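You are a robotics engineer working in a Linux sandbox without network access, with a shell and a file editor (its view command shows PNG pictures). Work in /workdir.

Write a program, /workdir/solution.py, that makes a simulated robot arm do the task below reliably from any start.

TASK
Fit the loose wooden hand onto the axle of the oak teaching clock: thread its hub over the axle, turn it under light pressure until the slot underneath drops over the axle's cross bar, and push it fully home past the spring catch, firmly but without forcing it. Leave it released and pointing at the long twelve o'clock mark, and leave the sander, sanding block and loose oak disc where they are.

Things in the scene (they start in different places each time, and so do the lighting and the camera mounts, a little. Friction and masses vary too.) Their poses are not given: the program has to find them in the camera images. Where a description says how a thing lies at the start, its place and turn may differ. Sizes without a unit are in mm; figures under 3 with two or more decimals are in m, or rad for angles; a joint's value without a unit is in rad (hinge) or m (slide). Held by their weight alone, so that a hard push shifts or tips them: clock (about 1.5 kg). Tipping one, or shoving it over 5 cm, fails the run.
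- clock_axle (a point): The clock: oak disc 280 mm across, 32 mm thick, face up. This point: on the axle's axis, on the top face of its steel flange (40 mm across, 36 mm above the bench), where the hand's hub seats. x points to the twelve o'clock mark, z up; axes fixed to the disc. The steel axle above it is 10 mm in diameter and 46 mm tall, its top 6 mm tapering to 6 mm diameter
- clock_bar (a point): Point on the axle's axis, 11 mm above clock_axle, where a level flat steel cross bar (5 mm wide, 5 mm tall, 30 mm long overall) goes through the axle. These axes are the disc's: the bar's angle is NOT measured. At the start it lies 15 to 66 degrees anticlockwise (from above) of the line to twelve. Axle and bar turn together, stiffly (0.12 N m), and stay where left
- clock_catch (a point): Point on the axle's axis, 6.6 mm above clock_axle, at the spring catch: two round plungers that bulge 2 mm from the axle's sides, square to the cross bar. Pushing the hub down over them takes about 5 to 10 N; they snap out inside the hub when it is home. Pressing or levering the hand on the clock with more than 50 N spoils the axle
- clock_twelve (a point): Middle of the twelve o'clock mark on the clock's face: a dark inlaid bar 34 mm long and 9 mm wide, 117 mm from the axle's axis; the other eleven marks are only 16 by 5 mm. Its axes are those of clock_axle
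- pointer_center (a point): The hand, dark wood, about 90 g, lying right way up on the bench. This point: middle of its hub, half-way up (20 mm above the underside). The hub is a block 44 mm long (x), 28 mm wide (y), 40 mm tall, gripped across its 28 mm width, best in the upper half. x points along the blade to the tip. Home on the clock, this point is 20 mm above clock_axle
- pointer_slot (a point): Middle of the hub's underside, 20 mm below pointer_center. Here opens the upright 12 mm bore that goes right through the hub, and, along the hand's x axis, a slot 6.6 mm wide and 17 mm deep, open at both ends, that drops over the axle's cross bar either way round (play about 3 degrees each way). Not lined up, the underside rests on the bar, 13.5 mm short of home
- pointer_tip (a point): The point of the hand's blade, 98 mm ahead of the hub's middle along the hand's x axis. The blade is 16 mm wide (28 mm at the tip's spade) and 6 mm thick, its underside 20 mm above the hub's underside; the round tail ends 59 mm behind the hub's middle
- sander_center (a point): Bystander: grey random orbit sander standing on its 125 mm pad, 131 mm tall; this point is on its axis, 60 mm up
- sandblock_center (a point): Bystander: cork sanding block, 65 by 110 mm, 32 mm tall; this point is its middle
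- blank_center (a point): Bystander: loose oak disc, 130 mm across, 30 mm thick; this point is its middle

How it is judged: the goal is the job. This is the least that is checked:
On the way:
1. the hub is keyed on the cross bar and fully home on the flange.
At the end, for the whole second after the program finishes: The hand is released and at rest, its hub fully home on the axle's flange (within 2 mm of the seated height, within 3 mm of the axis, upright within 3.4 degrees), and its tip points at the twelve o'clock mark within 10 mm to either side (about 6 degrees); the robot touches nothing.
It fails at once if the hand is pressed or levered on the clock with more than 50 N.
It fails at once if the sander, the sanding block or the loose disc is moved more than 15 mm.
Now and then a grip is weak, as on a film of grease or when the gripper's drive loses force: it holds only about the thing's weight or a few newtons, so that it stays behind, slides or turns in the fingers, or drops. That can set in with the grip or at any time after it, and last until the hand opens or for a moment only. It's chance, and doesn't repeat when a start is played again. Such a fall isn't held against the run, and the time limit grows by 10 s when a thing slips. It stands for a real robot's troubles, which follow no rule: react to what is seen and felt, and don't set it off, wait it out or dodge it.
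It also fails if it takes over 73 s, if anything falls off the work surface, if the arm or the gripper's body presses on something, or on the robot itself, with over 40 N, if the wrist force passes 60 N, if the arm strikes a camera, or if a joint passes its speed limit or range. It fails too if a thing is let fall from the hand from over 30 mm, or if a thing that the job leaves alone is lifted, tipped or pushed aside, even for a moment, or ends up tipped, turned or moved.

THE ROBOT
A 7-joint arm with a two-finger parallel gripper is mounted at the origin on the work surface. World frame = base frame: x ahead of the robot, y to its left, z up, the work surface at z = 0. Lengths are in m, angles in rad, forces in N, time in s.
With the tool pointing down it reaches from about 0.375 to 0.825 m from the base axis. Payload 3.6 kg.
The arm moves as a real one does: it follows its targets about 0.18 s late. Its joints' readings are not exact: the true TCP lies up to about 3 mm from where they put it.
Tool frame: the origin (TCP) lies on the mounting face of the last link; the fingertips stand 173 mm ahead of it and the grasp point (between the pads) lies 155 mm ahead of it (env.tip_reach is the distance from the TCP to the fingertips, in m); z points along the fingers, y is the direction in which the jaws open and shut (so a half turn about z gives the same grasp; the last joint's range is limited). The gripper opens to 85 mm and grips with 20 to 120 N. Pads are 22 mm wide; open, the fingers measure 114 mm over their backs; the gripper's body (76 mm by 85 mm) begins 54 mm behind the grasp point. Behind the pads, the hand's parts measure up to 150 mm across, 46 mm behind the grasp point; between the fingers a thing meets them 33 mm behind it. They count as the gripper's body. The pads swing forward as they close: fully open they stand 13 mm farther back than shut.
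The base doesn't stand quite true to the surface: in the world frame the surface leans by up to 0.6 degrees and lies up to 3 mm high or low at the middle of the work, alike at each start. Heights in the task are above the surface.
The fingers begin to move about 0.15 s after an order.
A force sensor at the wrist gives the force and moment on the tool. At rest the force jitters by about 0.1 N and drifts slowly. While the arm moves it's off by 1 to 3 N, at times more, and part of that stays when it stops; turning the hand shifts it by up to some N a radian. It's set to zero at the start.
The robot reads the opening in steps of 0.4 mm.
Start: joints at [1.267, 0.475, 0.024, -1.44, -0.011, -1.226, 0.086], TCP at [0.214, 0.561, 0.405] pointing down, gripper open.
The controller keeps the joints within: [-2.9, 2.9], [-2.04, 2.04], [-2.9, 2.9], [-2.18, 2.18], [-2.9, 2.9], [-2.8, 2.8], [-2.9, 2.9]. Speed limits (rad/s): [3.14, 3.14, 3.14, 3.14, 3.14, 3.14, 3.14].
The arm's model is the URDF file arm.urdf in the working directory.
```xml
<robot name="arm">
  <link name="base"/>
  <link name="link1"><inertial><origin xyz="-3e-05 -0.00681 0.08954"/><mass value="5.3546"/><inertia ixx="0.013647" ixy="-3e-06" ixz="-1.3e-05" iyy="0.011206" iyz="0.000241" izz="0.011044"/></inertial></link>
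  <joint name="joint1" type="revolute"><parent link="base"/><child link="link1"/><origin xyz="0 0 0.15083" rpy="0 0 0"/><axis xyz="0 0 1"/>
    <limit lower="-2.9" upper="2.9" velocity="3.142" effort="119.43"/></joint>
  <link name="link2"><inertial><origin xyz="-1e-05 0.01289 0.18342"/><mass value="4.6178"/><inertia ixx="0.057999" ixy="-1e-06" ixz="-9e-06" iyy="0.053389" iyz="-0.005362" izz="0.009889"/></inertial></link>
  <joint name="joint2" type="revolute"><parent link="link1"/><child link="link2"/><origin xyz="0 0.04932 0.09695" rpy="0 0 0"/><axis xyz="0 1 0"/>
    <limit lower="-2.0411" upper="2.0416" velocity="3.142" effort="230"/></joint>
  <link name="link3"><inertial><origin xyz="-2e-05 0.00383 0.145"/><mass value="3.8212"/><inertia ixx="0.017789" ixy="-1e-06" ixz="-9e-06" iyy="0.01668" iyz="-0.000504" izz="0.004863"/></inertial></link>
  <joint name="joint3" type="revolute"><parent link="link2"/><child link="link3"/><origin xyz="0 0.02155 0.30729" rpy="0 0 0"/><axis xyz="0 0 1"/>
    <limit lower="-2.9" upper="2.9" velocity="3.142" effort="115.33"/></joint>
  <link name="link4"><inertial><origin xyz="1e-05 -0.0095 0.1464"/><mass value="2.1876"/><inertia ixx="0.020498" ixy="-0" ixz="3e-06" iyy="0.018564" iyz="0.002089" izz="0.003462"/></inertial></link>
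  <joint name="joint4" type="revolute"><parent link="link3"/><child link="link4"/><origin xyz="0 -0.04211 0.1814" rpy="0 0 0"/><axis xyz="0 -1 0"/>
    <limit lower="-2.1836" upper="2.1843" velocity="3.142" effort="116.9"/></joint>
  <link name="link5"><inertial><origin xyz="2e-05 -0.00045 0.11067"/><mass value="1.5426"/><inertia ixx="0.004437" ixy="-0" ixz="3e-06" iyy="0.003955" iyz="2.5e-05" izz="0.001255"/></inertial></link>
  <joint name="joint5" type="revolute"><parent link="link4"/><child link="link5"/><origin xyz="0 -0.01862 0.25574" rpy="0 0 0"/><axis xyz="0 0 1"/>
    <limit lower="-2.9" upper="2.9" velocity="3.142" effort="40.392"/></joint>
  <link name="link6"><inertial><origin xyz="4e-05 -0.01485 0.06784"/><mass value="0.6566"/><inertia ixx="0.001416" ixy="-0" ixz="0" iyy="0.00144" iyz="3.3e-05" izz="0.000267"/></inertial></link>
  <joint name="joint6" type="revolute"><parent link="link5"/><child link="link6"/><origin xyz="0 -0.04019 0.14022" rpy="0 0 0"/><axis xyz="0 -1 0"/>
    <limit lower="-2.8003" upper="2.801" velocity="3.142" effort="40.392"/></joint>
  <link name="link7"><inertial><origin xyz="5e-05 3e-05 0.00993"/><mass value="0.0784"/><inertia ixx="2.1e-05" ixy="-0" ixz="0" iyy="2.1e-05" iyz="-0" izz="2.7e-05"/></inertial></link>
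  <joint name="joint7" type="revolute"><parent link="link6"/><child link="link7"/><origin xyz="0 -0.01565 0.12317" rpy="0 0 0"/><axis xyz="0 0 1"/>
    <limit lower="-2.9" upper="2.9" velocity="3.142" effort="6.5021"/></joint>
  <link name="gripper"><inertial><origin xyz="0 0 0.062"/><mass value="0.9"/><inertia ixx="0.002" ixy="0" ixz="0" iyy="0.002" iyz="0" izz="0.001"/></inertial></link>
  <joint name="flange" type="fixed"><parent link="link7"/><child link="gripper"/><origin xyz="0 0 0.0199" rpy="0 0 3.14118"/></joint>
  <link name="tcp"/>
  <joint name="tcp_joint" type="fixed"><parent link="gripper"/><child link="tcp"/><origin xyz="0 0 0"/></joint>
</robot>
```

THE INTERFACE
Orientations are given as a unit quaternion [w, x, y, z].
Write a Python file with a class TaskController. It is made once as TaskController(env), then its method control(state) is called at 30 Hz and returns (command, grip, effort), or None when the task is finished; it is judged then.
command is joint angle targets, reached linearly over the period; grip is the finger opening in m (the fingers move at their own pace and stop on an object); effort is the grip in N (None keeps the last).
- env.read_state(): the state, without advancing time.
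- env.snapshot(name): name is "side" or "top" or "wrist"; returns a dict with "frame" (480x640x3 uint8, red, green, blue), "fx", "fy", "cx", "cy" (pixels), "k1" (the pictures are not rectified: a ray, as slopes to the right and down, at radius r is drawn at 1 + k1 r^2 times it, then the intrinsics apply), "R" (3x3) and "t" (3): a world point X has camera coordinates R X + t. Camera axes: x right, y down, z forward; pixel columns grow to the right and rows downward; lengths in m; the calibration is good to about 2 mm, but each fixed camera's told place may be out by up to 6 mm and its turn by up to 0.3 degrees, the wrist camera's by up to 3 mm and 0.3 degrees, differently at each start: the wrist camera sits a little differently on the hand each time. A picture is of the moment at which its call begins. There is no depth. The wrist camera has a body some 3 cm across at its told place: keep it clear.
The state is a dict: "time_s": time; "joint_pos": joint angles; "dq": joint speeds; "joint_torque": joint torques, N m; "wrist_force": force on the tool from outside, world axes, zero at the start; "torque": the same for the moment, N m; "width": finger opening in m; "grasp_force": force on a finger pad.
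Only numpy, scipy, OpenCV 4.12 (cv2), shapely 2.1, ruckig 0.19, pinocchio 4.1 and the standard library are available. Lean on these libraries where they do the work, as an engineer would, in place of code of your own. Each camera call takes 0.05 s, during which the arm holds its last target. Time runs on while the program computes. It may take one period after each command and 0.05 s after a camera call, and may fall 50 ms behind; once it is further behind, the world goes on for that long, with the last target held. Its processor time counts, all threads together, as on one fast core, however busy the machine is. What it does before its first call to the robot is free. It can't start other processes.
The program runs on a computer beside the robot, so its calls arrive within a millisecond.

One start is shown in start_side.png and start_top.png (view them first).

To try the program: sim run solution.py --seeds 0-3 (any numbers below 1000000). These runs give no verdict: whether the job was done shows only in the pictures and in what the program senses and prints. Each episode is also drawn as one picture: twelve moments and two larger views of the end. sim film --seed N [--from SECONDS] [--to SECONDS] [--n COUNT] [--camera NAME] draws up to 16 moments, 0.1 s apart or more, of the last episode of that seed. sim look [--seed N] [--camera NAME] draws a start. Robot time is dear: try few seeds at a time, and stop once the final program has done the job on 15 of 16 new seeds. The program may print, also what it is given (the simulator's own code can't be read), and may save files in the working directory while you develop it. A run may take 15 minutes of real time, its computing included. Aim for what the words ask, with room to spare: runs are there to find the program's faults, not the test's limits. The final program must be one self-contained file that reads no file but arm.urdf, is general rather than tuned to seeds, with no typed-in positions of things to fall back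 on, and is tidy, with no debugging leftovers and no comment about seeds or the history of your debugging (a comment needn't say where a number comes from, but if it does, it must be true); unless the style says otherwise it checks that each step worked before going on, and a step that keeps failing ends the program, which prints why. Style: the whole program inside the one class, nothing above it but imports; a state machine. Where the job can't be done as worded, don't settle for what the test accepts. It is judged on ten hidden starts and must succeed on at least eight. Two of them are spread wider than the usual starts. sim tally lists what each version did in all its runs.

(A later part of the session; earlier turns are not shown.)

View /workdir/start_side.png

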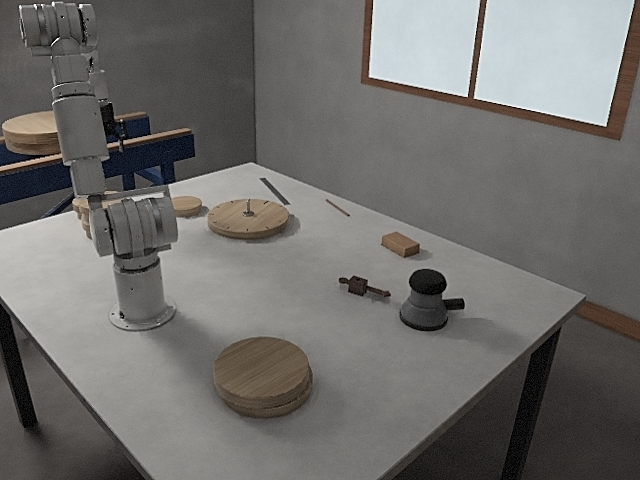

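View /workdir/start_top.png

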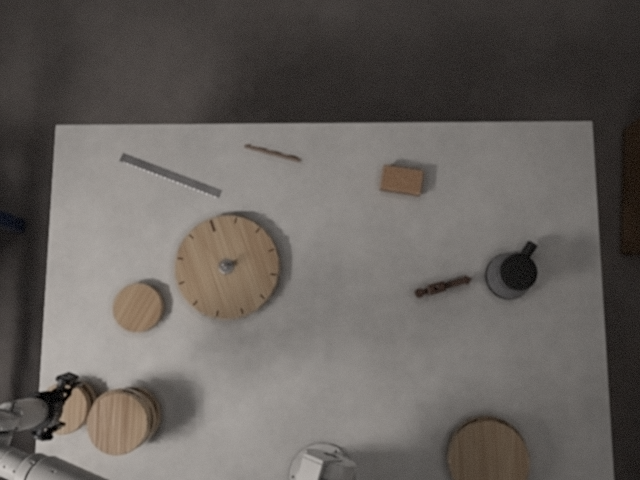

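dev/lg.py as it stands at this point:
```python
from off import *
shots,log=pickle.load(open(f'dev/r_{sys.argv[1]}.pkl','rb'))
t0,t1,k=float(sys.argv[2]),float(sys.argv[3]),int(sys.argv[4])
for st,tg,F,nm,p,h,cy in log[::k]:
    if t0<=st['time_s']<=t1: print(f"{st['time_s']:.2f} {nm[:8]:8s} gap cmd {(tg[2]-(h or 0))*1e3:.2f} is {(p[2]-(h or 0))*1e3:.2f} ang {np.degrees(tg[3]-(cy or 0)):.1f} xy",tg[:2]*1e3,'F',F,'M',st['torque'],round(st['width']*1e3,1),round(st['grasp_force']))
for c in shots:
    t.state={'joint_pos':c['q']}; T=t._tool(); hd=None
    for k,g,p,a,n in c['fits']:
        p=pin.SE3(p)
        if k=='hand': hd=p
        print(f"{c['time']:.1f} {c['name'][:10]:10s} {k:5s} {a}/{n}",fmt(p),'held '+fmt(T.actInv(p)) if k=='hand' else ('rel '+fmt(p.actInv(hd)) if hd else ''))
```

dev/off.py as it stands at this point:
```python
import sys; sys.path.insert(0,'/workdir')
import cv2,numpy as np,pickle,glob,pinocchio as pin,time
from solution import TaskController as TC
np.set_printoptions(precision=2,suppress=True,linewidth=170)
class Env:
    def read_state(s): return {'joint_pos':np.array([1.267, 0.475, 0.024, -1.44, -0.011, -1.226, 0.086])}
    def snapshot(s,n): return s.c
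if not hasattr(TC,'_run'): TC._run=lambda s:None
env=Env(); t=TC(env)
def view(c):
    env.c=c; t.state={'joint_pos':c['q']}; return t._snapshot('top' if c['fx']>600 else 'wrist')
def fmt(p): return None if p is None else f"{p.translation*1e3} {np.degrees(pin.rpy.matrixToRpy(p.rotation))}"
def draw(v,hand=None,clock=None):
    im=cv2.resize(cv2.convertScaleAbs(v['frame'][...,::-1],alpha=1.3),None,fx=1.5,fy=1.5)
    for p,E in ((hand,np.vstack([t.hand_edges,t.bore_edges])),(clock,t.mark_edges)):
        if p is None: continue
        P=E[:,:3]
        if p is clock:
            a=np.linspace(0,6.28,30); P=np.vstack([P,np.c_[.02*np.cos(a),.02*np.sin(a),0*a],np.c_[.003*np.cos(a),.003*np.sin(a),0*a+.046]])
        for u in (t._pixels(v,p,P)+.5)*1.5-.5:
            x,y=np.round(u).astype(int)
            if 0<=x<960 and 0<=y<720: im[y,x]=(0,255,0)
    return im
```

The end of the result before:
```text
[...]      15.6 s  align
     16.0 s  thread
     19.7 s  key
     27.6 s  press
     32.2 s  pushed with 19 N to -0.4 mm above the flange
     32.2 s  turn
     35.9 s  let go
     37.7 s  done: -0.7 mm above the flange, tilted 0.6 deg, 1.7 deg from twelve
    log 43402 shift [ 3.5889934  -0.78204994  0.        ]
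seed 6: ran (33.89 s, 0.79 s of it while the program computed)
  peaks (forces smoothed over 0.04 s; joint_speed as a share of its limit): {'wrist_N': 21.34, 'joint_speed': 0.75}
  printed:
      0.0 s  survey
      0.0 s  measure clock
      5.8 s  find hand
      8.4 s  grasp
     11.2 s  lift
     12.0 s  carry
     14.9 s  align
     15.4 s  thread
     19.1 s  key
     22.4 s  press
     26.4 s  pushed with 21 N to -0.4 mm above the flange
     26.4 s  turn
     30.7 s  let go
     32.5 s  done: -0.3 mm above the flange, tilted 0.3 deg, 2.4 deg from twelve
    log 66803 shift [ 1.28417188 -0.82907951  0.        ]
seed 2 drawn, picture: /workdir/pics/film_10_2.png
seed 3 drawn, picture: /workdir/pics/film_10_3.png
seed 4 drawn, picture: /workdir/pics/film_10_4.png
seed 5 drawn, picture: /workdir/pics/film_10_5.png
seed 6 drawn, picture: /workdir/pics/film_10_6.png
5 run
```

```bash
cd /workdir; python3 dev/lg.py 43726 20 29 5 | cut -c1-170 ; echo; python3 dev/lg.py 42971 26 33 5 | cut -c1-170 | head -80; echo;  python3 dev/lg.py 62785 28.5 34 4 | cut -c1-170
cat > dev/sh.py <<'E'
from off import *
ims=[]
for a in sys.argv[1:]:
    n,tt=a.split(':'); shots,log=pickle.load(open(f'dev/r_{n}.pkl','rb'))
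    c=min(shots,key=lambda c:abs(c['time']-float(tt))); t.camera_shift=c['shift']; v=view(c)
    H=[f for f in c['fits'] if f[0]=='hand']; C=[f for f in c['fits'] if f[0]=='clock']
    im=draw(v,pin.SE3(max(H,key=lambda f:f[3])[2]) if H else None,pin.SE3(C[-1][2]) if C else None); cv2.putText(im,a,(10,30),0,1,(0,0,255),2); ims.append(im)
if len(ims)%2: ims.append(ims[0]*0)
cv2.imwrite('m.png',np.vstack([np.hstack(ims[i:i+2]) for i in range(0,len(ims),2)]))
E
python3 dev/sh.py 42971:26.7 42971:30.3 42971:32.8 62785:32.3
```

View /workdir/m.png

```text
20.01 thread   gap cmd 21.00 is 24.07 ang 75.0 xy [548.38 160.81] F [0.14 0.3  0.48] M [-0.01  0.01  0.02] 26.7 71
20.18 thread   gap cmd 18.50 is 21.57 ang 75.0 xy [548.38 160.81] F [ 0.2  -0.2  -0.33] M [-0.01  0.01 -0.01] 26.7 71
20.34 thread   gap cmd 16.50 is 19.07 ang 75.0 xy [548.38 160.81] F [-0.2   0.1  -0.07] M [-0.01  0.01 -0.01] 26.7 71
20.51 thread   gap cmd 16.50 is 17.05 ang 75.0 xy [548.38 160.81] F [0.15 0.01 0.04] M [-0.02  0.   -0.01] 26.7 71
20.73 key      gap cmd 16.44 is 16.72 ang 75.0 xy [548.38 160.81] F [0.35 0.04 0.  ] M [-0.02  0.02  0.  ] 26.7 71
20.89 key      gap cmd 15.94 is 16.52 ang 75.0 xy [548.38 160.81] F [ 0.43 -0.05  0.08] M [-0.02  0.01 -0.02] 26.7 71
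21.06 key      gap cmd 15.44 is 16.07 ang 75.0 xy [548.38 160.81] F [ 0.38  0.1  -0.07] M [-0.03 -0.01  0.  ] 26.7 71
21.23 key      gap cmd 14.94 is 15.57 ang 75.0 xy [548.38 160.81] F [0.4  0.15 0.12] M [-0.01  0.01 -0.02] 26.7 71
21.39 key      gap cmd 14.44 is 15.07 ang 75.0 xy [548.38 160.81] F [0.3  0.05 0.25] M [-0.02 -0.    0.  ] 26.7 71
21.56 key      gap cmd 13.94 is 14.57 ang 75.0 xy [548.38 160.81] F [0.4  0.01 0.26] M [-0.01  0.01  0.  ] 26.7 71
21.73 key      gap cmd 13.44 is 14.07 ang 75.0 xy [548.38 160.81] F [ 0.46 -0.09  0.43] M [-0.    0.01  0.01] 26.7 71
21.89 key      gap cmd 12.94 is 13.57 ang 75.0 xy [548.38 160.81] F [ 0.6 -0.   0.3] M [-0.02  0.01 -0.03] 26.7 71
22.06 key      gap cmd 12.44 is 13.32 ang 75.0 xy [548.38 160.81] F [-0.04 -0.01  2.72] M [-0.05  0.18 -0.  ] 26.7 71
22.23 key      gap cmd 13.28 is 13.23 ang 73.4 xy [548.38 160.83] F [-0.78 -0.4   6.3 ] M [-0.11  0.35 -0.  ] 26.7 72
22.39 key      gap cmd 13.33 is 13.24 ang 71.4 xy [548.37 160.85] F [-0.37 -0.12  6.24] M [-0.12  0.13  0.01] 26.7 72
22.56 key      gap cmd 13.38 is 13.25 ang 69.4 xy [548.37 160.87] F [ 0.42 -0.49  6.12] M [-0.12  0.06  0.02] 26.7 72
22.73 key      gap cmd 13.42 is 13.25 ang 67.4 xy [548.37 160.89] F [ 0.65 -0.46  6.4 ] M [-0.11  0.06  0.  ] 26.7 72
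22.89 key      gap cmd 13.46 is 13.24 ang 65.4 xy [548.37 160.91] F [-0.13 -0.32  6.15] M [-0.13  0.15  0.03] 26.7 72
23.06 key      gap cmd 13.50 is 13.24 ang 63.4 xy [548.37 160.93] F [ 0.71 -0.34  5.97] M [-0.14  0.06  0.03] 26.7 72
23.23 key      gap cmd 13.53 is 13.24 ang 61.4 xy [548.37 160.95] F [ 0.99 -0.18  5.81] M [-0.12  0.03  0.02] 26.7 72
23.39 key      gap cmd 13.55 is 13.24 ang 59.4 xy [548.37 160.97] F [ 1.08 -0.67  5.81] M [-0.15  0.02  0.02] 26.7 72
23.56 key      gap cmd 13.57 is 13.24 ang 57.4 xy [548.37 160.99] F [ 0.76 -0.18  5.52] M [-0.15  0.05 -0.01] 26.7 72
23.73 key      gap cmd 13.59 is 13.24 ang 55.4 xy [548.38 161.01] F [ 0.61 -0.34  5.67] M [-0.16  0.04  0.03] 26.7 72
23.89 key      gap cmd 13.62 is 13.23 ang 53.4 xy [548.38 161.03] F [0.75 0.22 6.21] M [-0.11  0.07  0.01] 26.7 72
24.06 key      gap cmd 13.66 is 13.23 ang 51.4 xy [548.38 161.05] F [ 1.06 -0.63  5.97] M [-0.25  0.03  0.02] 26.7 72
24.23 key      gap cmd 13.68 is 13.23 ang 49.4 xy [548.39 161.07] F [ 0.63 -1.08  5.89] M [-0.27  0.04  0.  ] 26.7 72
24.39 key      gap cmd 13.71 is 13.23 ang 47.4 xy [548.39 161.08] F [ 0.7  -1.09  5.73] M [-0.27  0.01  0.02] 26.7 72
24.56 key      gap cmd 13.74 is 13.22 ang 45.4 xy [548.4 161.1] F [ 0.59 -1.1   6.21] M [-0.28  0.04  0.01] 26.7 72
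24.73 key      gap cmd 13.79 is 13.21 ang 43.4 xy [548.41 161.12] F [ 0.87 -1.43  6.11] M [-0.29  0.03  0.02] 26.7 72
24.89 key      gap cmd 13.81 is 13.21 ang 41.4 xy [548.42 161.13] F [ 0.7  -0.99  5.65] M [-0.26  0.03  0.01] 26.7 72
25.06 key      gap cmd 13.83 is 13.21 ang 39.4 xy [548.43 161.15] F [ 1.   -0.29  5.66] M [-0.25 -0.03  0.02] 26.7 72
25.23 key      gap cmd 13.84 is 13.19 ang 37.4 xy [548.44 161.17] F [ 1.09 -0.74  5.14] M [-0.21 -0.02  0.  ] 26.7 72
25.39 key      gap cmd 13.85 is 13.18 ang 35.4 xy [548.45 161.19] F [ 1.01 -0.93  5.28] M [-0.23  0.01  0.01] 26.7 72
25.56 key      gap cmd 13.83 is 13.27 ang 33.4 xy [548.46 161.2 ] F [ 0.79 -0.64  3.36] M [-0.14  0.03  0.01] 26.7 72
25.73 key      gap cmd 13.68 is 13.37 ang 32.2 xy [548.46 161.21] F [ 0.38 -0.39  1.61] M [-0.05  0.02  0.  ] 26.7 71
25.89 key      gap cmd 13.38 is 13.40 ang 32.2 xy [548.46 161.21] F [ 0.59 -0.23  0.87] M [-0.02  0.03  0.  ] 26.7 71
26.06 key      gap cmd 13.06 is 13.40 ang 32.2 xy [548.46 161.21] F [ 0.58 -0.11  0.21] M [-0.02  0.02 -0.02] 26.7 71
26.23 key      gap cmd 12.74 is 13.41 ang 32.2 xy [548.46 161.21] F [ 0.56 -0.04  0.35] M [-0.02  0.   -0.01] 26.7 71
26.39 key      gap cmd 12.42 is 13.41 ang 32.2 xy [548.46 161.21] F [ 0.63 -0.09  0.47] M [-0.02  0.03  0.01] 26.7 71
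26.56 key      gap cmd 12.11 is 13.41 ang 32.2 xy [548.46 161.21] F [ 0.31 -0.07  0.71] M [-0.06  0.06 -0.01] 26.7 71
26.73 key      gap cmd 11.80 is 13.40 ang 32.2 xy [548.46 161.21] F [-0.1  -0.56  0.95] M [-0.15  0.18 -0.01] 26.7 71
26.89 key      gap cmd 11.51 is 13.39 ang 32.2 xy [548.46 161.21] F [-0.87 -0.94  1.33] M [-0.2   0.34 -0.  ] 26.7 71
27.06 key      gap cmd 11.45 is 13.14 ang 32.2 xy [548.46 161.21] F [-1.74 -1.41  4.61] M [-0.26  0.59 -0.01] 26.7 72
27.27 key      gap cmd 11.39 is 12.91 ang 32.2 xy [548.46 161.21] F [-2.43 -1.46  8.69] M [-0.28  0.67 -0.01] 26.7 72
27.49 key      gap cmd 11.24 is 12.75 ang 32.2 xy [548.46 161.21] F [-2.46 -1.47  8.96] M [-0.29  0.68 -0.  ] 26.7 72
27.66 key      gap cmd 11.36 is 12.88 ang 32.2 xy [548.46 161.21] F [-2.47 -1.5   8.93] M [-0.3   0.64  0.01] 26.7 72
27.88 key      gap cmd 11.36 is 12.88 ang 32.2 xy [548.46 161.21] F [-2.45 -1.53  8.9 ] M [-0.29  0.68 -0.01] 26.7 72
28.09 key      gap cmd 11.36 is 12.88 ang 32.2 xy [548.46 161.21] F [-2.5  -1.51  8.96] M [-0.25  0.65 -0.01] 26.7 72
28.31 key      gap cmd 11.33 is 12.85 ang 32.2 xy [548.46 161.21] F [-2.48 -1.51  8.95] M [-0.27  0.65  0.01] 26.7 72
2.4 measure cl clock 100/100 [548.85 162.54  34.99] [-0.03  0.54  4.48] 
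3.7 measure cl clock 88/100 [548.57 162.66  35.02] [-0.01  0.55  4.5 ] 
5.6 measure cl clock 87/100 [549.94 160.92  34.91] [0.1  0.41 4.5 ] 
8.0 find hand  hand  88/100 [ 508.01 -175.87   -1.08] [   0.96   -0.74 -146.58] held [  -3.96   -3.61 -200.98] [ 0.96 -0.73 -1.45]
9.8 grasp      hand  90/100 [ 507.1  -174.39   -0.74] [  -0.11    0.23 -146.54] held [  0.61  -1.36 -29.99] [-0.13  0.21  0.03]
10.8 grasp      hand  91/100 [ 508.67 -175.42   -1.06] [   0.15   -0.01 -146.53] held [  0.58  -0.4  -30.18] [-0.01 -0.15  0.01]
11.6 lift       hand  98/100 [ 506.71 -174.84    9.88] [  -0.08    0.06 -146.57] held [  0.48  -0.39 -30.16] [-0.    0.12 -0.  ]
16.4 align      hand  99/100 [547.57 160.5   95.18] [-0.22  0.6  79.47] held [  0.18  -0.31 -30.11] [-0.28  0.56 -0.04]
16.4 align      clock 74/100 [548.37 161.14  35.05] [-0.    0.54  4.51] rel [-1.42 -0.58 60.11] [-0.74  0.46 74.95]
16.9 align      hand  98/100 [549.27 161.48  94.87] [-0.07  0.43 79.48] held [  0.2   -0.21 -30.18] [-0.07  0.44 -0.05]
16.9 align      clock 76/100 [548.35 161.1   34.94] [0.01 0.52 4.51] rel [ 0.4   0.33 59.93] [-0.58  0.31 74.96]
20.6 thread     hand  81/100 [548.96 160.78  51.73] [-0.53  0.65 79.55] held [  0.2   -0.53 -30.04] [-0.53  0.65  0.06]
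27.2 key        hand  92/100 [549.36 161.73  47.87] [-0.21  0.42 36.34] held [  0.13  -0.23 -30.1 ] [-0.19  0.55 -0.18]
27.4 key        hand  93/100 [549.3  161.66  47.7 ] [-0.2   0.42 36.36] held [  0.04  -0.25 -30.25] [-0.18  0.55 -0.16]
27.7 key        hand  91/100 [549.35 161.71  47.82] [-0.22  0.47 36.34] held [  0.11  -0.24 -30.13] [-0.19  0.61 -0.18]
27.9 key        hand  90/100 [549.34 161.71  47.82] [-0.22  0.47 36.33] held [  0.1   -0.23 -30.13] [-0.2   0.6  -0.19]
28.2 key        hand  94/100 [549.33 161.71  47.8 ] [-0.18  0.38 36.34] held [  0.09  -0.22 -30.16] [-0.16  0.51 -0.18]
28.4 key        hand  91/100 [549.31 161.7   47.76] [-0.18  0.48 36.33] held [  0.06  -0.21 -30.19] [-0.16  0.61 -0.19]

26.01 press    gap cmd -2.17 is -0.72 ang 49.3 xy [529.77  96.64] F [-2.26 -0.55 10.13] M [-0.06  0.51 -0.01] 27.1 70
26.18 press    gap cmd -2.42 is -0.76 ang 49.3 xy [529.71  96.63] F [-2.96 -0.5  13.56] M [-0.03  0.66  0.02] 27.1 71
26.34 press    gap cmd -2.60 is -0.80 ang 49.3 xy [529.62  96.62] F [-3.32 -0.47 15.6 ] M [-0.01  0.72 -0.  ] 27.1 71
26.51 press    gap cmd -2.69 is -0.82 ang 49.3 xy [529.52  96.6 ] F [-3.64 -0.5  17.96] M [-0.02  0.81  0.01] 27.1 71
26.68 press    gap cmd -2.73 is -0.84 ang 49.3 xy [529.41  96.59] F [-3.74 -0.58 19.55] M [-0.    0.83 -0.  ] 27.1 72
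26.89 turn     gap cmd -2.18 is -0.78 ang 49.3 xy [529.29  96.57] F [-3.84 -0.5  21.05] M [-0.03  0.84 -0.  ] 27.1 72
27.06 turn     gap cmd -1.57 is -0.78 ang 49.3 xy [529.18  96.55] F [-3.78 -0.57 21.24] M [-0.01  0.82 -0.01] 27.1 72
27.23 turn     gap cmd -0.96 is -0.78 ang 49.3 xy [529.06  96.53] F [-3.71 -0.57 21.21] M [-0.01  0.82 -0.03] 27.1 72
27.39 turn     gap cmd -0.36 is -0.78 ang 49.3 xy [528.95  96.52] F [-3.67 -0.66 21.27] M [-0.04  0.82 -0.01] 27.1 72
27.56 turn     gap cmd 0.23 is -0.76 ang 49.3 xy [528.88  96.5 ] F [-2.33 -0.47 20.19] M [ 0.01  0.47 -0.02] 27.1 72
27.73 turn     gap cmd 0.78 is -0.75 ang 49.3 xy [528.87  96.5 ] F [-0.77 -0.33 19.03] M [ 0.06  0.16 -0.02] 27.1 72
27.89 turn     gap cmd 1.28 is -0.71 ang 49.3 xy [528.87  96.5 ] F [ 0.18 -0.14 16.53] M [ 0.05  0.02 -0.02] 27.1 71
28.06 turn     gap cmd 1.66 is -0.67 ang 49.3 xy [528.87  96.5 ] F [ 0.12 -0.17 12.98] M [ 0.04  0.03 -0.03] 27.1 71
28.23 turn     gap cmd 1.94 is -0.63 ang 49.3 xy [528.87  96.5 ] F [ 0.09 -0.23 10.5 ] M [-0.01 -0.   -0.01] 27.1 70
28.39 turn     gap cmd 2.15 is -0.61 ang 45.5 xy [528.92  96.44] F [ 0.14 -0.39  8.82] M [-0.02  0.   -0.01] 27.1 70
28.56 turn     gap cmd 2.32 is -0.60 ang 40.7 xy [528.97  96.36] F [-0.25 -0.19  7.89] M [0.03 0.04 0.01] 27.1 70
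28.73 turn     gap cmd 2.48 is -0.60 ang 35.9 xy [529.01  96.28] F [-0.22 -0.98  7.55] M [-0.01 -0.    0.12] 27.1 70
28.89 turn     gap cmd 2.60 is -0.60 ang 31.2 xy [529.04  96.2 ] F [0.08 0.19 6.48] M [-0.03 -0.03  0.12] 27.1 70
29.06 turn     gap cmd 2.72 is -0.60 ang 26.4 xy [529.07  96.11] F [ 0.1  -0.33  6.56] M [-0.05 -0.05  0.14] 27.1 70
29.23 turn     gap cmd 2.83 is -0.59 ang 21.6 xy [529.09  96.02] F [-0.36 -0.57  5.84] M [-0.08 -0.04  0.13] 27.1 70
29.39 turn     gap cmd 2.87 is -0.57 ang 16.8 xy [529.11  95.93] F [ 0.11 -0.67  4.02] M [-0.09 -0.04  0.14] 27.1 69
29.56 turn     gap cmd 2.89 is -0.57 ang 12.1 xy [529.11  95.84] F [ 0.15 -0.8   3.2 ] M [-0.1  -0.04  0.14] 27.1 69
29.73 turn     gap cmd 2.90 is -0.57 ang 7.3 xy [529.11  95.75] F [ 0.66 -0.6   3.24] M [-0.12 -0.06  0.12] 27.1 69
29.89 turn     gap cmd 2.92 is -0.56 ang 2.8 xy [529.11  95.66] F [ 0.54 -0.96  3.77] M [-0.13 -0.02  0.13] 27.1 69
30.06 turn     gap cmd 2.93 is -0.56 ang 0.8 xy [529.1   95.62] F [ 0.15 -1.05  3.16] M [-0.13 -0.05  0.11] 27.1 69
30.23 turn     gap cmd 2.87 is -0.18 ang 0.2 xy [529.1   95.61] F [ 1.33  0.41 -0.97] M [ 0.12 -0.28  0.11] 27.1 69
30.39 turn     gap cmd 2.69 is 1.20 ang -0.0 xy [529.1   95.61] F [ 0.59  0.5  -3.82] M [-0.01 -0.13  0.1 ] 27.1 69
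30.56 turn     gap cmd 2.69 is 1.83 ang -0.0 xy [529.1   95.61] F [ 0.4   0.26 -5.72] M [-0.01 -0.08  0.12] 27.1 69
30.73 let go   gap cmd -11.33 is -11.77 ang -0.0 xy [529.1   95.61] F [ 0.05  0.47 -6.06] M [ 0.02 -0.04  0.1 ] 27.1 69
31.34 let go   gap cmd -11.33 is -11.45 ang -0.0 xy [529.1   95.61] F [-0.53  1.52 -2.59] M [ 0.05  0.01 -0.02] 28.5 0
31.51 let go   gap cmd -11.33 is -10.76 ang -0.0 xy [529.1   95.61] F [-0.35  0.2   1.01] M [ 0.02 -0.   -0.  ] 49.8 0
31.68 let go   gap cmd -11.33 is -10.71 ang -0.0 xy [529.1   95.61] F [-0.41  0.04  1.07] M [ 0.01  0.01 -0.01] 49.8 0
31.84 let go   gap cmd -10.00 is -10.71 ang -0.0 xy [529.1   95.61] F [-0.32  0.03  1.02] M [0.01 0.01 0.01] 49.8 0
32.01 let go   gap cmd 8.13 is -9.37 ang -0.0 xy [529.1   95.61] F [ 0.22 -0.05  0.77] M [ 0.01 -0.01  0.  ] 49.8 0
32.17 let go   gap cmd 33.08 is 4.72 ang -0.0 xy [529.1   95.61] F [-0.08  0.71 -0.15] M [ 0.01 -0.01  0.  ] 49.8 0
32.34 let go   gap cmd 48.13 is 27.72 ang -0.0 xy [529.1   95.61] F [0.8  0.19 1.36] M [ 0.01 -0.02 -0.01] 49.8 0
32.51 let go   gap cmd 48.67 is 44.09 ang -0.0 xy [529.1   95.61] F [-0.61  0.17  0.98] M [ 0.02 -0.   -0.01] 49.8 0
32.67 let go   gap cmd 48.67 is 47.77 ang -0.0 xy [529.1   95.61] F [-0.35  0.21  1.22] M [ 0.03 -0.01 -0.02] 49.8 0
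32.84 let go   gap cmd 48.67 is 48.30 ang -0.0 xy [529.1   95.61] F [-0.33  0.26  1.29] M [-0.01  0.01 -0.01] 49.8 0
2.5 measure cl clock 100/100 [530.66  97.13  31.73] [ -0.2    0.41 -21.22] 
3.8 measure cl clock 80/100 [530.17  97.25  31.66] [ -0.2    0.43 -21.19] 
5.7 measure cl clock 82/100 [530.74  94.71  31.57] [ -0.16   0.36 -21.17] 
7.2 find hand  hand  97/100 [475.81 -99.36  -4.54] [ -0.1    0.25 -16.42] held [   5.99    0.38 -203.99] [-0.12  0.19 -1.63]
9.1 grasp      hand  95/100 [475.17 -99.05  -4.11] [ -0.01   0.87 -16.37] held [ -1.16   0.76 -30.02] [-0.02  0.92  0.14]
10.1 grasp      hand  94/100 [476.11 -99.28  -4.08] [ -0.03   0.84 -16.37] held [ -0.8   -0.16 -29.73] [-0.04  1.    0.08]
10.9 lift       hand  96/100 [474.32 -99.24   6.94] [ -0.21   1.   -16.34] held [ -0.81  -0.25 -29.8 ] [-0.19  0.9   0.1 ]
14.0 align      hand  96/100 [529.03  95.52  91.26] [-0.14  1.16 53.85] held [ -1.05  -0.11 -30.13] [-0.13  1.18  0.13]
14.0 align      clock 73/100 [529.18  95.7   31.62] [ -0.17   0.43 -21.18] rel [-0.52 -0.4  59.63] [-0.51  0.88 75.03]
17.7 thread     hand  98/100 [529.18  95.65  48.29] [-0.25  1.33 53.85] held [ -1.1   -0.12 -30.1 ] [-0.25  1.32  0.1 ]
22.3 key        hand  93/100 [529.14  95.42  43.09] [-0.17  1.27 28.21] held [ -1.1   -0.25 -30.14] [-0.18  1.26  0.18]
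26.7 press      hand  87/100 [529.56  95.93  30.86] [-0.21  1.05 28.26] held [ -1.08  -0.2  -30.06] [-0.16  1.15  0.11]
30.7 turn       hand  71/100 [527.91  95.94  34.1 ] [ -0.39   0.73 -20.88] held [ -0.68  -0.45 -29.83] [-0.36  0.7   0.21]
30.7 turn       hand  71/100 [527.56  96.95  34.03] [  2.33   2.6  -20.85] held [ -1.36   0.37 -29.9 ] [2.35 2.57 0.24]
30.7 turn       hand  71/100 [527.91  95.96  34.11] [ -0.35   0.75 -20.88] held [ -0.69  -0.43 -29.82] [-0.33  0.72  0.21]
30.7 turn       hand  75/100 [532.64  94.15  19.75] [ -0.54  -8.16 -20.97] held [  4.39  -0.42 -44.18] [-0.51 -8.19  0.12]
30.7 turn       hand  78/100 [525.5   96.92  48.  ] [  0.39  10.62 -20.62] held [ -3.28  -0.41 -15.93] [ 0.42 10.59  0.47]
30.7 turn       hand  71/100 [527.88  95.96  34.2 ] [ -0.35   0.82 -20.87] held [ -0.71  -0.44 -29.73] [-0.32  0.79  0.22]
30.7 turn       hand  70/100 [527.9   95.95  34.09] [ -0.36   0.75 -20.87] held [ -0.69  -0.44 -29.84] [-0.33  0.72  0.21]
30.7 turn       hand  66/100 [526.17  97.84  49.05] [  2.02  14.98 -20.94] held [ -2.99   0.69 -14.88] [ 2.05 14.95  0.16]
30.7 turn       hand  64/100 [527.69  95.62  34.16] [ -0.91   1.09 -20.77] held [ -0.77  -0.83 -29.77] [-0.88  1.06  0.32]
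30.7 turn       hand  77/100 [525.55  96.98  48.26] [  0.48  11.14 -20.65] held [ -3.26  -0.34 -15.67] [ 0.51 11.11  0.44]
30.7 turn       hand  71/100 [527.9   95.96  34.13] [ -0.36   0.79 -20.88] held [ -0.69  -0.43 -29.8 ] [-0.33  0.76  0.21]
30.7 turn       hand  76/100 [532.67  94.14  19.78] [ -0.54  -8.35 -20.98] held [  4.43  -0.41 -44.15] [-0.52 -8.38  0.1 ]
30.7 turn       hand  71/100 [527.9   95.95  34.15] [ -0.35   0.78 -20.87] held [ -0.69  -0.44 -29.78] [-0.33  0.75  0.22]
30.7 turn       hand  76/100 [532.68  94.15  19.81] [ -0.54  -8.35 -20.98] held [  4.43  -0.4  -44.12] [-0.51 -8.38  0.1 ]
30.7 turn       hand  55/100 [526.49 100.97  61.85] [  8.88  15.7  -20.92] held [-3.82  3.72 -2.08] [ 8.91 15.67  0.17]
30.7 turn       hand  40/100 [519.09  94.74  40.46] [ -6.31  24.47 -17.93] held [ -8.48  -4.74 -23.48] [-6.28 24.43  3.17]
30.7 turn       hand  64/100 [526.33  96.32  33.89] [  0.22   5.52 -20.5 ] held [ -2.28  -0.66 -30.04] [0.25 5.48 0.59]
30.7 turn       hand  58/100 [523.15  97.82  41.94] [  0.13  13.28 -20.76] held [ -5.8   -0.41 -21.99] [ 0.16 13.25  0.33]
30.7 turn       hand  75/100 [532.64  94.14  19.74] [ -0.54  -8.19 -20.97] held [  4.4   -0.42 -44.18] [-0.51 -8.22  0.12]
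30.7 turn       hand  47/100 [513.81 101.1   30.15] [ -1.11  16.92 -21.01] held [-15.68  -0.71 -33.78] [-1.08 16.89  0.09]
30.7 turn       hand  71/100 [527.92  95.96  34.04] [ -0.32   0.65 -20.87] held [ -0.67  -0.43 -29.89] [-0.29  0.62  0.22]
30.7 turn       hand  75/100 [532.85  94.09  19.98] [ -0.49  -9.05 -20.97] held [  4.61  -0.39 -43.95] [-0.46 -9.08  0.11]
30.7 turn       hand  60/100 [539.26  91.65  43.3 ] [ -0.56 -19.48 -20.8 ] held [ 11.45  -0.37 -20.62] [ -0.53 -19.51   0.28]
30.7 turn       hand  79/100 [532.78  94.12  19.85] [ -0.51  -8.76 -20.99] held [  4.53  -0.39 -44.08] [-0.48 -8.79  0.09]
30.7 turn       hand  52/100 [536.36  92.77  53.11] [ -0.04 -16.21 -20.56] held [  8.34  -0.37 -10.81] [ -0.01 -16.25   0.52]
32.9 let go     hand  80/100 [528.36  96.31  31.27] [  0.17   0.4  -18.05] held [ -0.8    0.58 -92.84] [0.17 0.36 3.18]
32.9 let go     hand  79/100 [528.34  96.24  31.28] [  0.06   0.37 -18.01] held [ -0.8    0.5  -92.84] [0.06 0.33 3.22]
32.9 let go     clock 84/100 [529.08  95.69  31.48] [ -0.11   0.37 -21.19] rel [-0.9   0.25 -0.21] [ 0.14 -0.    3.18]
34.1 grasp      hand  80/100 [527.97  96.26  31.52] [ -0.07   0.99 -17.98] held [ -0.75  -0.29 -30.17] [-0.1   1.02  0.08]

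28.57 press    gap cmd -1.73 is -0.48 ang 45.3 xy [432.25  -6.86] F [-1.2   0.43 14.71] M [0.08 0.52 0.  ] 27.1 73
28.71 press    gap cmd -1.80 is -0.53 ang 45.3 xy [432.25  -6.86] F [-1.59  0.66 18.34] M [0.15 0.64 0.  ] 27.1 73
28.84 press    gap cmd -1.82 is -0.55 ang 45.3 xy [432.23  -6.85] F [-1.85  0.84 20.17] M [ 0.14  0.7  -0.01] 27.1 74
28.98 turn     gap cmd -1.60 is -0.46 ang 45.3 xy [432.21  -6.84] F [-1.98  0.91 20.72] M [0.15 0.71 0.01] 27.1 74
29.16 turn     gap cmd -1.12 is -0.46 ang 45.3 xy [432.18  -6.83] F [-1.92  0.84 20.63] M [ 0.14  0.72 -0.02] 27.1 74
29.29 turn     gap cmd -0.65 is -0.46 ang 45.3 xy [432.16  -6.82] F [-1.99  0.82 20.69] M [ 0.14  0.69 -0.01] 27.1 74
29.43 turn     gap cmd -0.18 is -0.46 ang 45.3 xy [432.14  -6.81] F [-1.93  0.78 20.67] M [ 0.12  0.71 -0.02] 27.1 74
29.56 turn     gap cmd 0.29 is -0.46 ang 45.3 xy [432.11  -6.8 ] F [-1.87  1.01 20.67] M [ 0.21  0.64 -0.  ] 27.1 74
29.69 turn     gap cmd 0.74 is -0.43 ang 45.3 xy [432.1   -6.79] F [-0.85  1.98 19.32] M [0.42 0.39 0.01] 27.1 73
29.82 turn     gap cmd 1.16 is -0.43 ang 45.3 xy [432.1   -6.77] F [ 0.1   1.53 18.39] M [0.25 0.18 0.  ] 27.1 73
29.96 turn     gap cmd 1.52 is -0.36 ang 45.3 xy [432.1   -6.77] F [ 0.52  0.17 14.53] M [ 0.    0.06 -0.  ] 27.1 73
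30.09 turn     gap cmd 1.75 is -0.29 ang 45.3 xy [432.1   -6.77] F [ 0.41 -0.61 10.28] M [-0.11  0.05  0.01] 27.1 72
30.23 turn     gap cmd 1.89 is -0.24 ang 41.5 xy [432.08  -6.78] F [ 0.12 -0.41  7.42] M [-0.12  0.03  0.02] 27.1 72
30.36 turn     gap cmd 1.98 is -0.22 ang 37.6 xy [432.07  -6.78] F [ 0.27 -0.33  5.79] M [0.07 0.06 0.05] 27.1 72
30.49 turn     gap cmd 2.02 is -0.20 ang 33.8 xy [432.05  -6.78] F [-0.03 -0.9   4.2 ] M [-0.14  0.01  0.13] 27.1 71
30.62 turn     gap cmd 2.04 is -0.19 ang 30.0 xy [432.04  -6.78] F [ 0.06 -0.74  3.56] M [-0.12  0.02  0.13] 27.1 71
30.76 turn     gap cmd 2.05 is -0.19 ang 26.2 xy [432.02  -6.78] F [ 0.06 -0.53  3.35] M [-0.12  0.02  0.14] 27.1 71
30.89 turn     gap cmd 2.06 is -0.18 ang 22.4 xy [432.01  -6.78] F [-0.12 -0.94  3.21] M [-0.11  0.    0.12] 27.1 71
31.02 turn     gap cmd 2.06 is -0.18 ang 18.6 xy [431.99  -6.78] F [-0.19 -1.03  3.16] M [-0.1   0.01  0.13] 27.1 71
31.16 turn     gap cmd 2.06 is -0.18 ang 14.7 xy [431.98  -6.77] F [ 0.14 -0.71  2.86] M [-0.08  0.02  0.13] 27.1 71
31.29 turn     gap cmd 2.06 is -0.18 ang 10.9 xy [431.96  -6.77] F [ 0.42 -0.81  2.96] M [-0.07  0.02  0.12] 27.1 71
31.43 turn     gap cmd 2.07 is -0.18 ang 7.1 xy [431.95  -6.76] F [ 0.14 -0.78  3.56] M [-0.06  0.01  0.14] 27.1 71
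31.56 turn     gap cmd 2.07 is -0.19 ang 3.4 xy [431.93  -6.76] F [-0.08 -0.46  2.73] M [-0.03  0.01  0.12] 27.1 71
31.69 turn     gap cmd 2.07 is -0.19 ang 1.6 xy [431.93  -6.76] F [ 0.1  -0.63  3.28] M [-0.05  0.01  0.11] 27.1 71
31.82 turn     gap cmd 2.07 is -0.18 ang 0.8 xy [431.92  -6.75] F [ 0.44 -0.54  2.78] M [-0.06  0.01  0.13] 27.1 71
31.96 turn     gap cmd 1.97 is 0.34 ang 0.5 xy [431.92  -6.75] F [-0.23 -0.5  -2.13] M [-0.16 -0.01  0.11] 27.1 71
32.09 turn     gap cmd 1.86 is 1.03 ang 0.4 xy [431.92  -6.75] F [-0.39 -0.39 -2.9 ] M [-0.06 -0.02  0.13] 27.1 71
32.23 turn     gap cmd 1.86 is 1.37 ang 0.4 xy [431.92  -6.75] F [-0.15 -0.03 -3.75] M [-0.04 -0.02  0.13] 27.1 71
32.36 turn     gap cmd 1.86 is 1.56 ang 0.4 xy [431.92  -6.75] F [-0.04 -0.03 -4.35] M [-0.04 -0.01  0.11] 27.1 70
32.72 let go   gap cmd -7.35 is -7.46 ang 0.4 xy [431.92  -6.75] F [ 0.05  0.38 -4.81] M [ 0.08 -0.12  0.11] 27.1 70
32.85 let go   gap cmd -7.35 is -7.17 ang 0.4 xy [431.92  -6.75] F [-0.3   0.27  0.11] M [ 0.    0.02 -0.  ] 37.9 0
32.98 let go   gap cmd -7.35 is -7.06 ang 0.4 xy [431.92  -6.75] F [-0.4   0.14  0.69] M [-0.    0.01  0.01] 49.8 0
33.12 let go   gap cmd -7.35 is -7.04 ang 0.4 xy [431.92  -6.75] F [-0.35  0.11  0.71] M [-0.01 -0.02 -0.02] 49.8 0
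33.25 let go   gap cmd -6.96 is -7.04 ang 0.4 xy [431.92  -6.75] F [-0.34  0.05  0.69] M [-0.01 -0.   -0.01] 49.8 0
33.38 let go   gap cmd 2.65 is -6.73 ang 0.4 xy [431.92  -6.75] F [-0.37  0.19  0.46] M [-0.    0.   -0.01] 49.8 0
33.52 let go   gap cmd 22.11 is -1.54 ang 0.4 xy [431.92  -6.75] F [-0.55 -0.18  0.52] M [-0.01  0.02  0.  ] 49.8 0
33.65 let go   gap cmd 41.71 is 12.72 ang 0.4 xy [431.92  -6.75] F [-0.79  0.07  0.28] M [ 0.01 -0.    0.02] 49.8 0
33.78 let go   gap cmd 52.11 is 30.79 ang 0.4 xy [431.92  -6.75] F [-1.43 -0.35  0.32] M [ 0.    0.01 -0.02] 49.8 0
33.92 let go   gap cmd 52.65 is 45.31 ang 0.4 xy [431.92  -6.75] F [-1.51 -0.35  0.58] M [ 0.01  0.02 -0.01] 49.8 0
2.7 measure cl clock 100/100 [433.21  -7.89  34.63] [ -0.11   0.23 -20.9 ] 
4.0 measure cl clock 84/100 [432.42  -7.61  34.71] [ -0.15   0.31 -20.89] 
5.9 measure cl clock 84/100 [431.32  -6.82  34.71] [ -0.35   0.4  -20.88] 
8.1 find hand  hand  93/100 [ 543.15 -231.8    -3.17] [   0.31   -0.89 -153.08] held [   8.27   -3.24 -203.19] [ 0.29 -0.92  2.05]
9.9 grasp      hand  96/100 [ 542.99 -230.82   -2.77] [  -0.5     0.36 -152.92] held [  0.43  -0.82 -29.95] [-0.51  0.34  0.16]
11.0 grasp      hand  96/100 [ 544.67 -232.43   -3.13] [   0.62   -0.04 -153.33] held [  0.43   0.45 -30.19] [ 0.45 -0.19 -0.29]
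11.7 lift       hand  97/100 [ 542.54 -231.68    7.61] [   0.24   -0.19 -153.34] held [  0.36   0.35 -30.23] [ 0.31 -0.11 -0.28]
16.3 align      hand  97/100 [432.4   -7.03  95.02] [-0.27  0.11 54.21] held [  0.14   0.16 -30.08] [-0.25  0.12 -0.2 ]
16.3 align      clock 78/100 [432.22  -6.69  34.69] [ -0.1    0.31 -20.89] rel [-0.05 -0.36 60.33] [-0.54 -0.07 75.11]
20.0 thread     hand  97/100 [432.33  -6.63  51.29] [-0.29  0.06 54.18] held [  0.17   0.17 -30.12] [-0.29  0.06 -0.22]
25.0 key        hand  97/100 [432.49  -6.55  46.72] [-0.13 -0.11 24.16] held [  0.13   0.21 -30.07] [-0.12 -0.06 -0.24]
29.0 press      hand  91/100 [432.26  -6.57  34.23] [-0.12  0.25 24.11] held [  0.03   0.23 -29.98] [-0.1   0.28 -0.27]
32.4 turn       hand  78/100 [432.09  -6.5   36.18] [ -0.17  -0.11 -20.7 ] held [  0.18   0.15 -30.08] [-0.18 -0.1  -0.22]
32.4 turn       hand  75/100 [432.11  -6.45  36.33] [  0.14   0.07 -20.67] held [  0.18   0.2  -29.94] [ 0.14  0.07 -0.18]
32.4 turn       hand  78/100 [432.12  -6.5   36.2 ] [ -0.17  -0.13 -20.71] held [  0.2    0.16 -30.07] [-0.17 -0.13 -0.22]
32.4 turn       hand  79/100 [436.92  -8.55  23.29] [ -0.52  -9.7  -20.6 ] held [  5.42  -0.08 -42.98] [-0.52 -9.7  -0.12]
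32.4 turn       hand  60/100 [429.08  -7.56  51.04] [  1.21  13.6  -18.57] held [ -2.27  -1.89 -15.23] [ 1.21 13.6   1.92]
32.4 turn       hand  78/100 [432.1   -6.5   36.19] [ -0.19  -0.11 -20.7 ] held [  0.19   0.15 -30.08] [-0.19 -0.11 -0.22]
32.4 turn       hand  76/100 [431.99  -6.71  36.19] [ -0.53  -0.07 -20.66] held [  0.16  -0.09 -30.08] [-0.54 -0.06 -0.17]
32.4 turn       hand  77/100 [432.    -6.67  36.17] [ -0.5   -0.05 -20.68] held [  0.16  -0.05 -30.1 ] [-0.5  -0.05 -0.2 ]
32.4 turn       hand  79/100 [437.85  -7.12  23.12] [  2.58 -10.08 -20.88] held [  5.79   1.58 -43.15] [  2.57 -10.07  -0.4 ]
32.4 turn       hand  69/100 [429.65  -5.59  52.01] [  0.16  15.17 -20.53] held [ -2.42   0.15 -14.26] [ 0.16 15.18 -0.05]
32.4 turn       hand  78/100 [431.99  -6.72  36.2 ] [ -0.55  -0.08 -20.66] held [  0.16  -0.09 -30.07] [-0.55 -0.07 -0.18]
32.4 turn       hand  82/100 [435.28  -7.79  27.08] [ -0.46  -6.53 -20.74] held [  3.62   0.05 -39.19] [-0.46 -6.53 -0.25]
34.4 let go     hand  90/100 [431.94  -6.28  34.31] [ -0.13   0.31 -18.97] held [  0.26   0.61 -91.97] [-0.11  0.26  1.56]
34.4 let go     clock 88/100 [432.25  -6.6   34.73] [ -0.33   0.37 -20.89] rel [-0.4   0.19 -0.42] [ 0.19 -0.07  1.92]
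Traceback (most recent call last):
  File "/workdir/dev/lg.py", line 11, in <module>
    print(f"{c['time']:.1f} {c['name'][:10]:10s} {k:5s} {a}/{n}",fmt(p),'held '+fmt(T.actInv(p)) if k=='hand' else ('rel '+fmt(p.actInv(hd)) if hd else ''))
    ~~~~~^^^^^^^^^^^^^^^^^^^^^^^^^^^^^^^^^^^^^^^^^^^^^^^^^^^^^^^^^^^^^^^^^^^^^^^^^^^^^^^^^^^^^^^^^^^^^^^^^^^^^^^^^^^^^^^^^^^^^^^^^^^^^^^^^^^^^^^^^^^^^^^^^^^
BrokenPipeError: [Errno 32] Broken pipe
```

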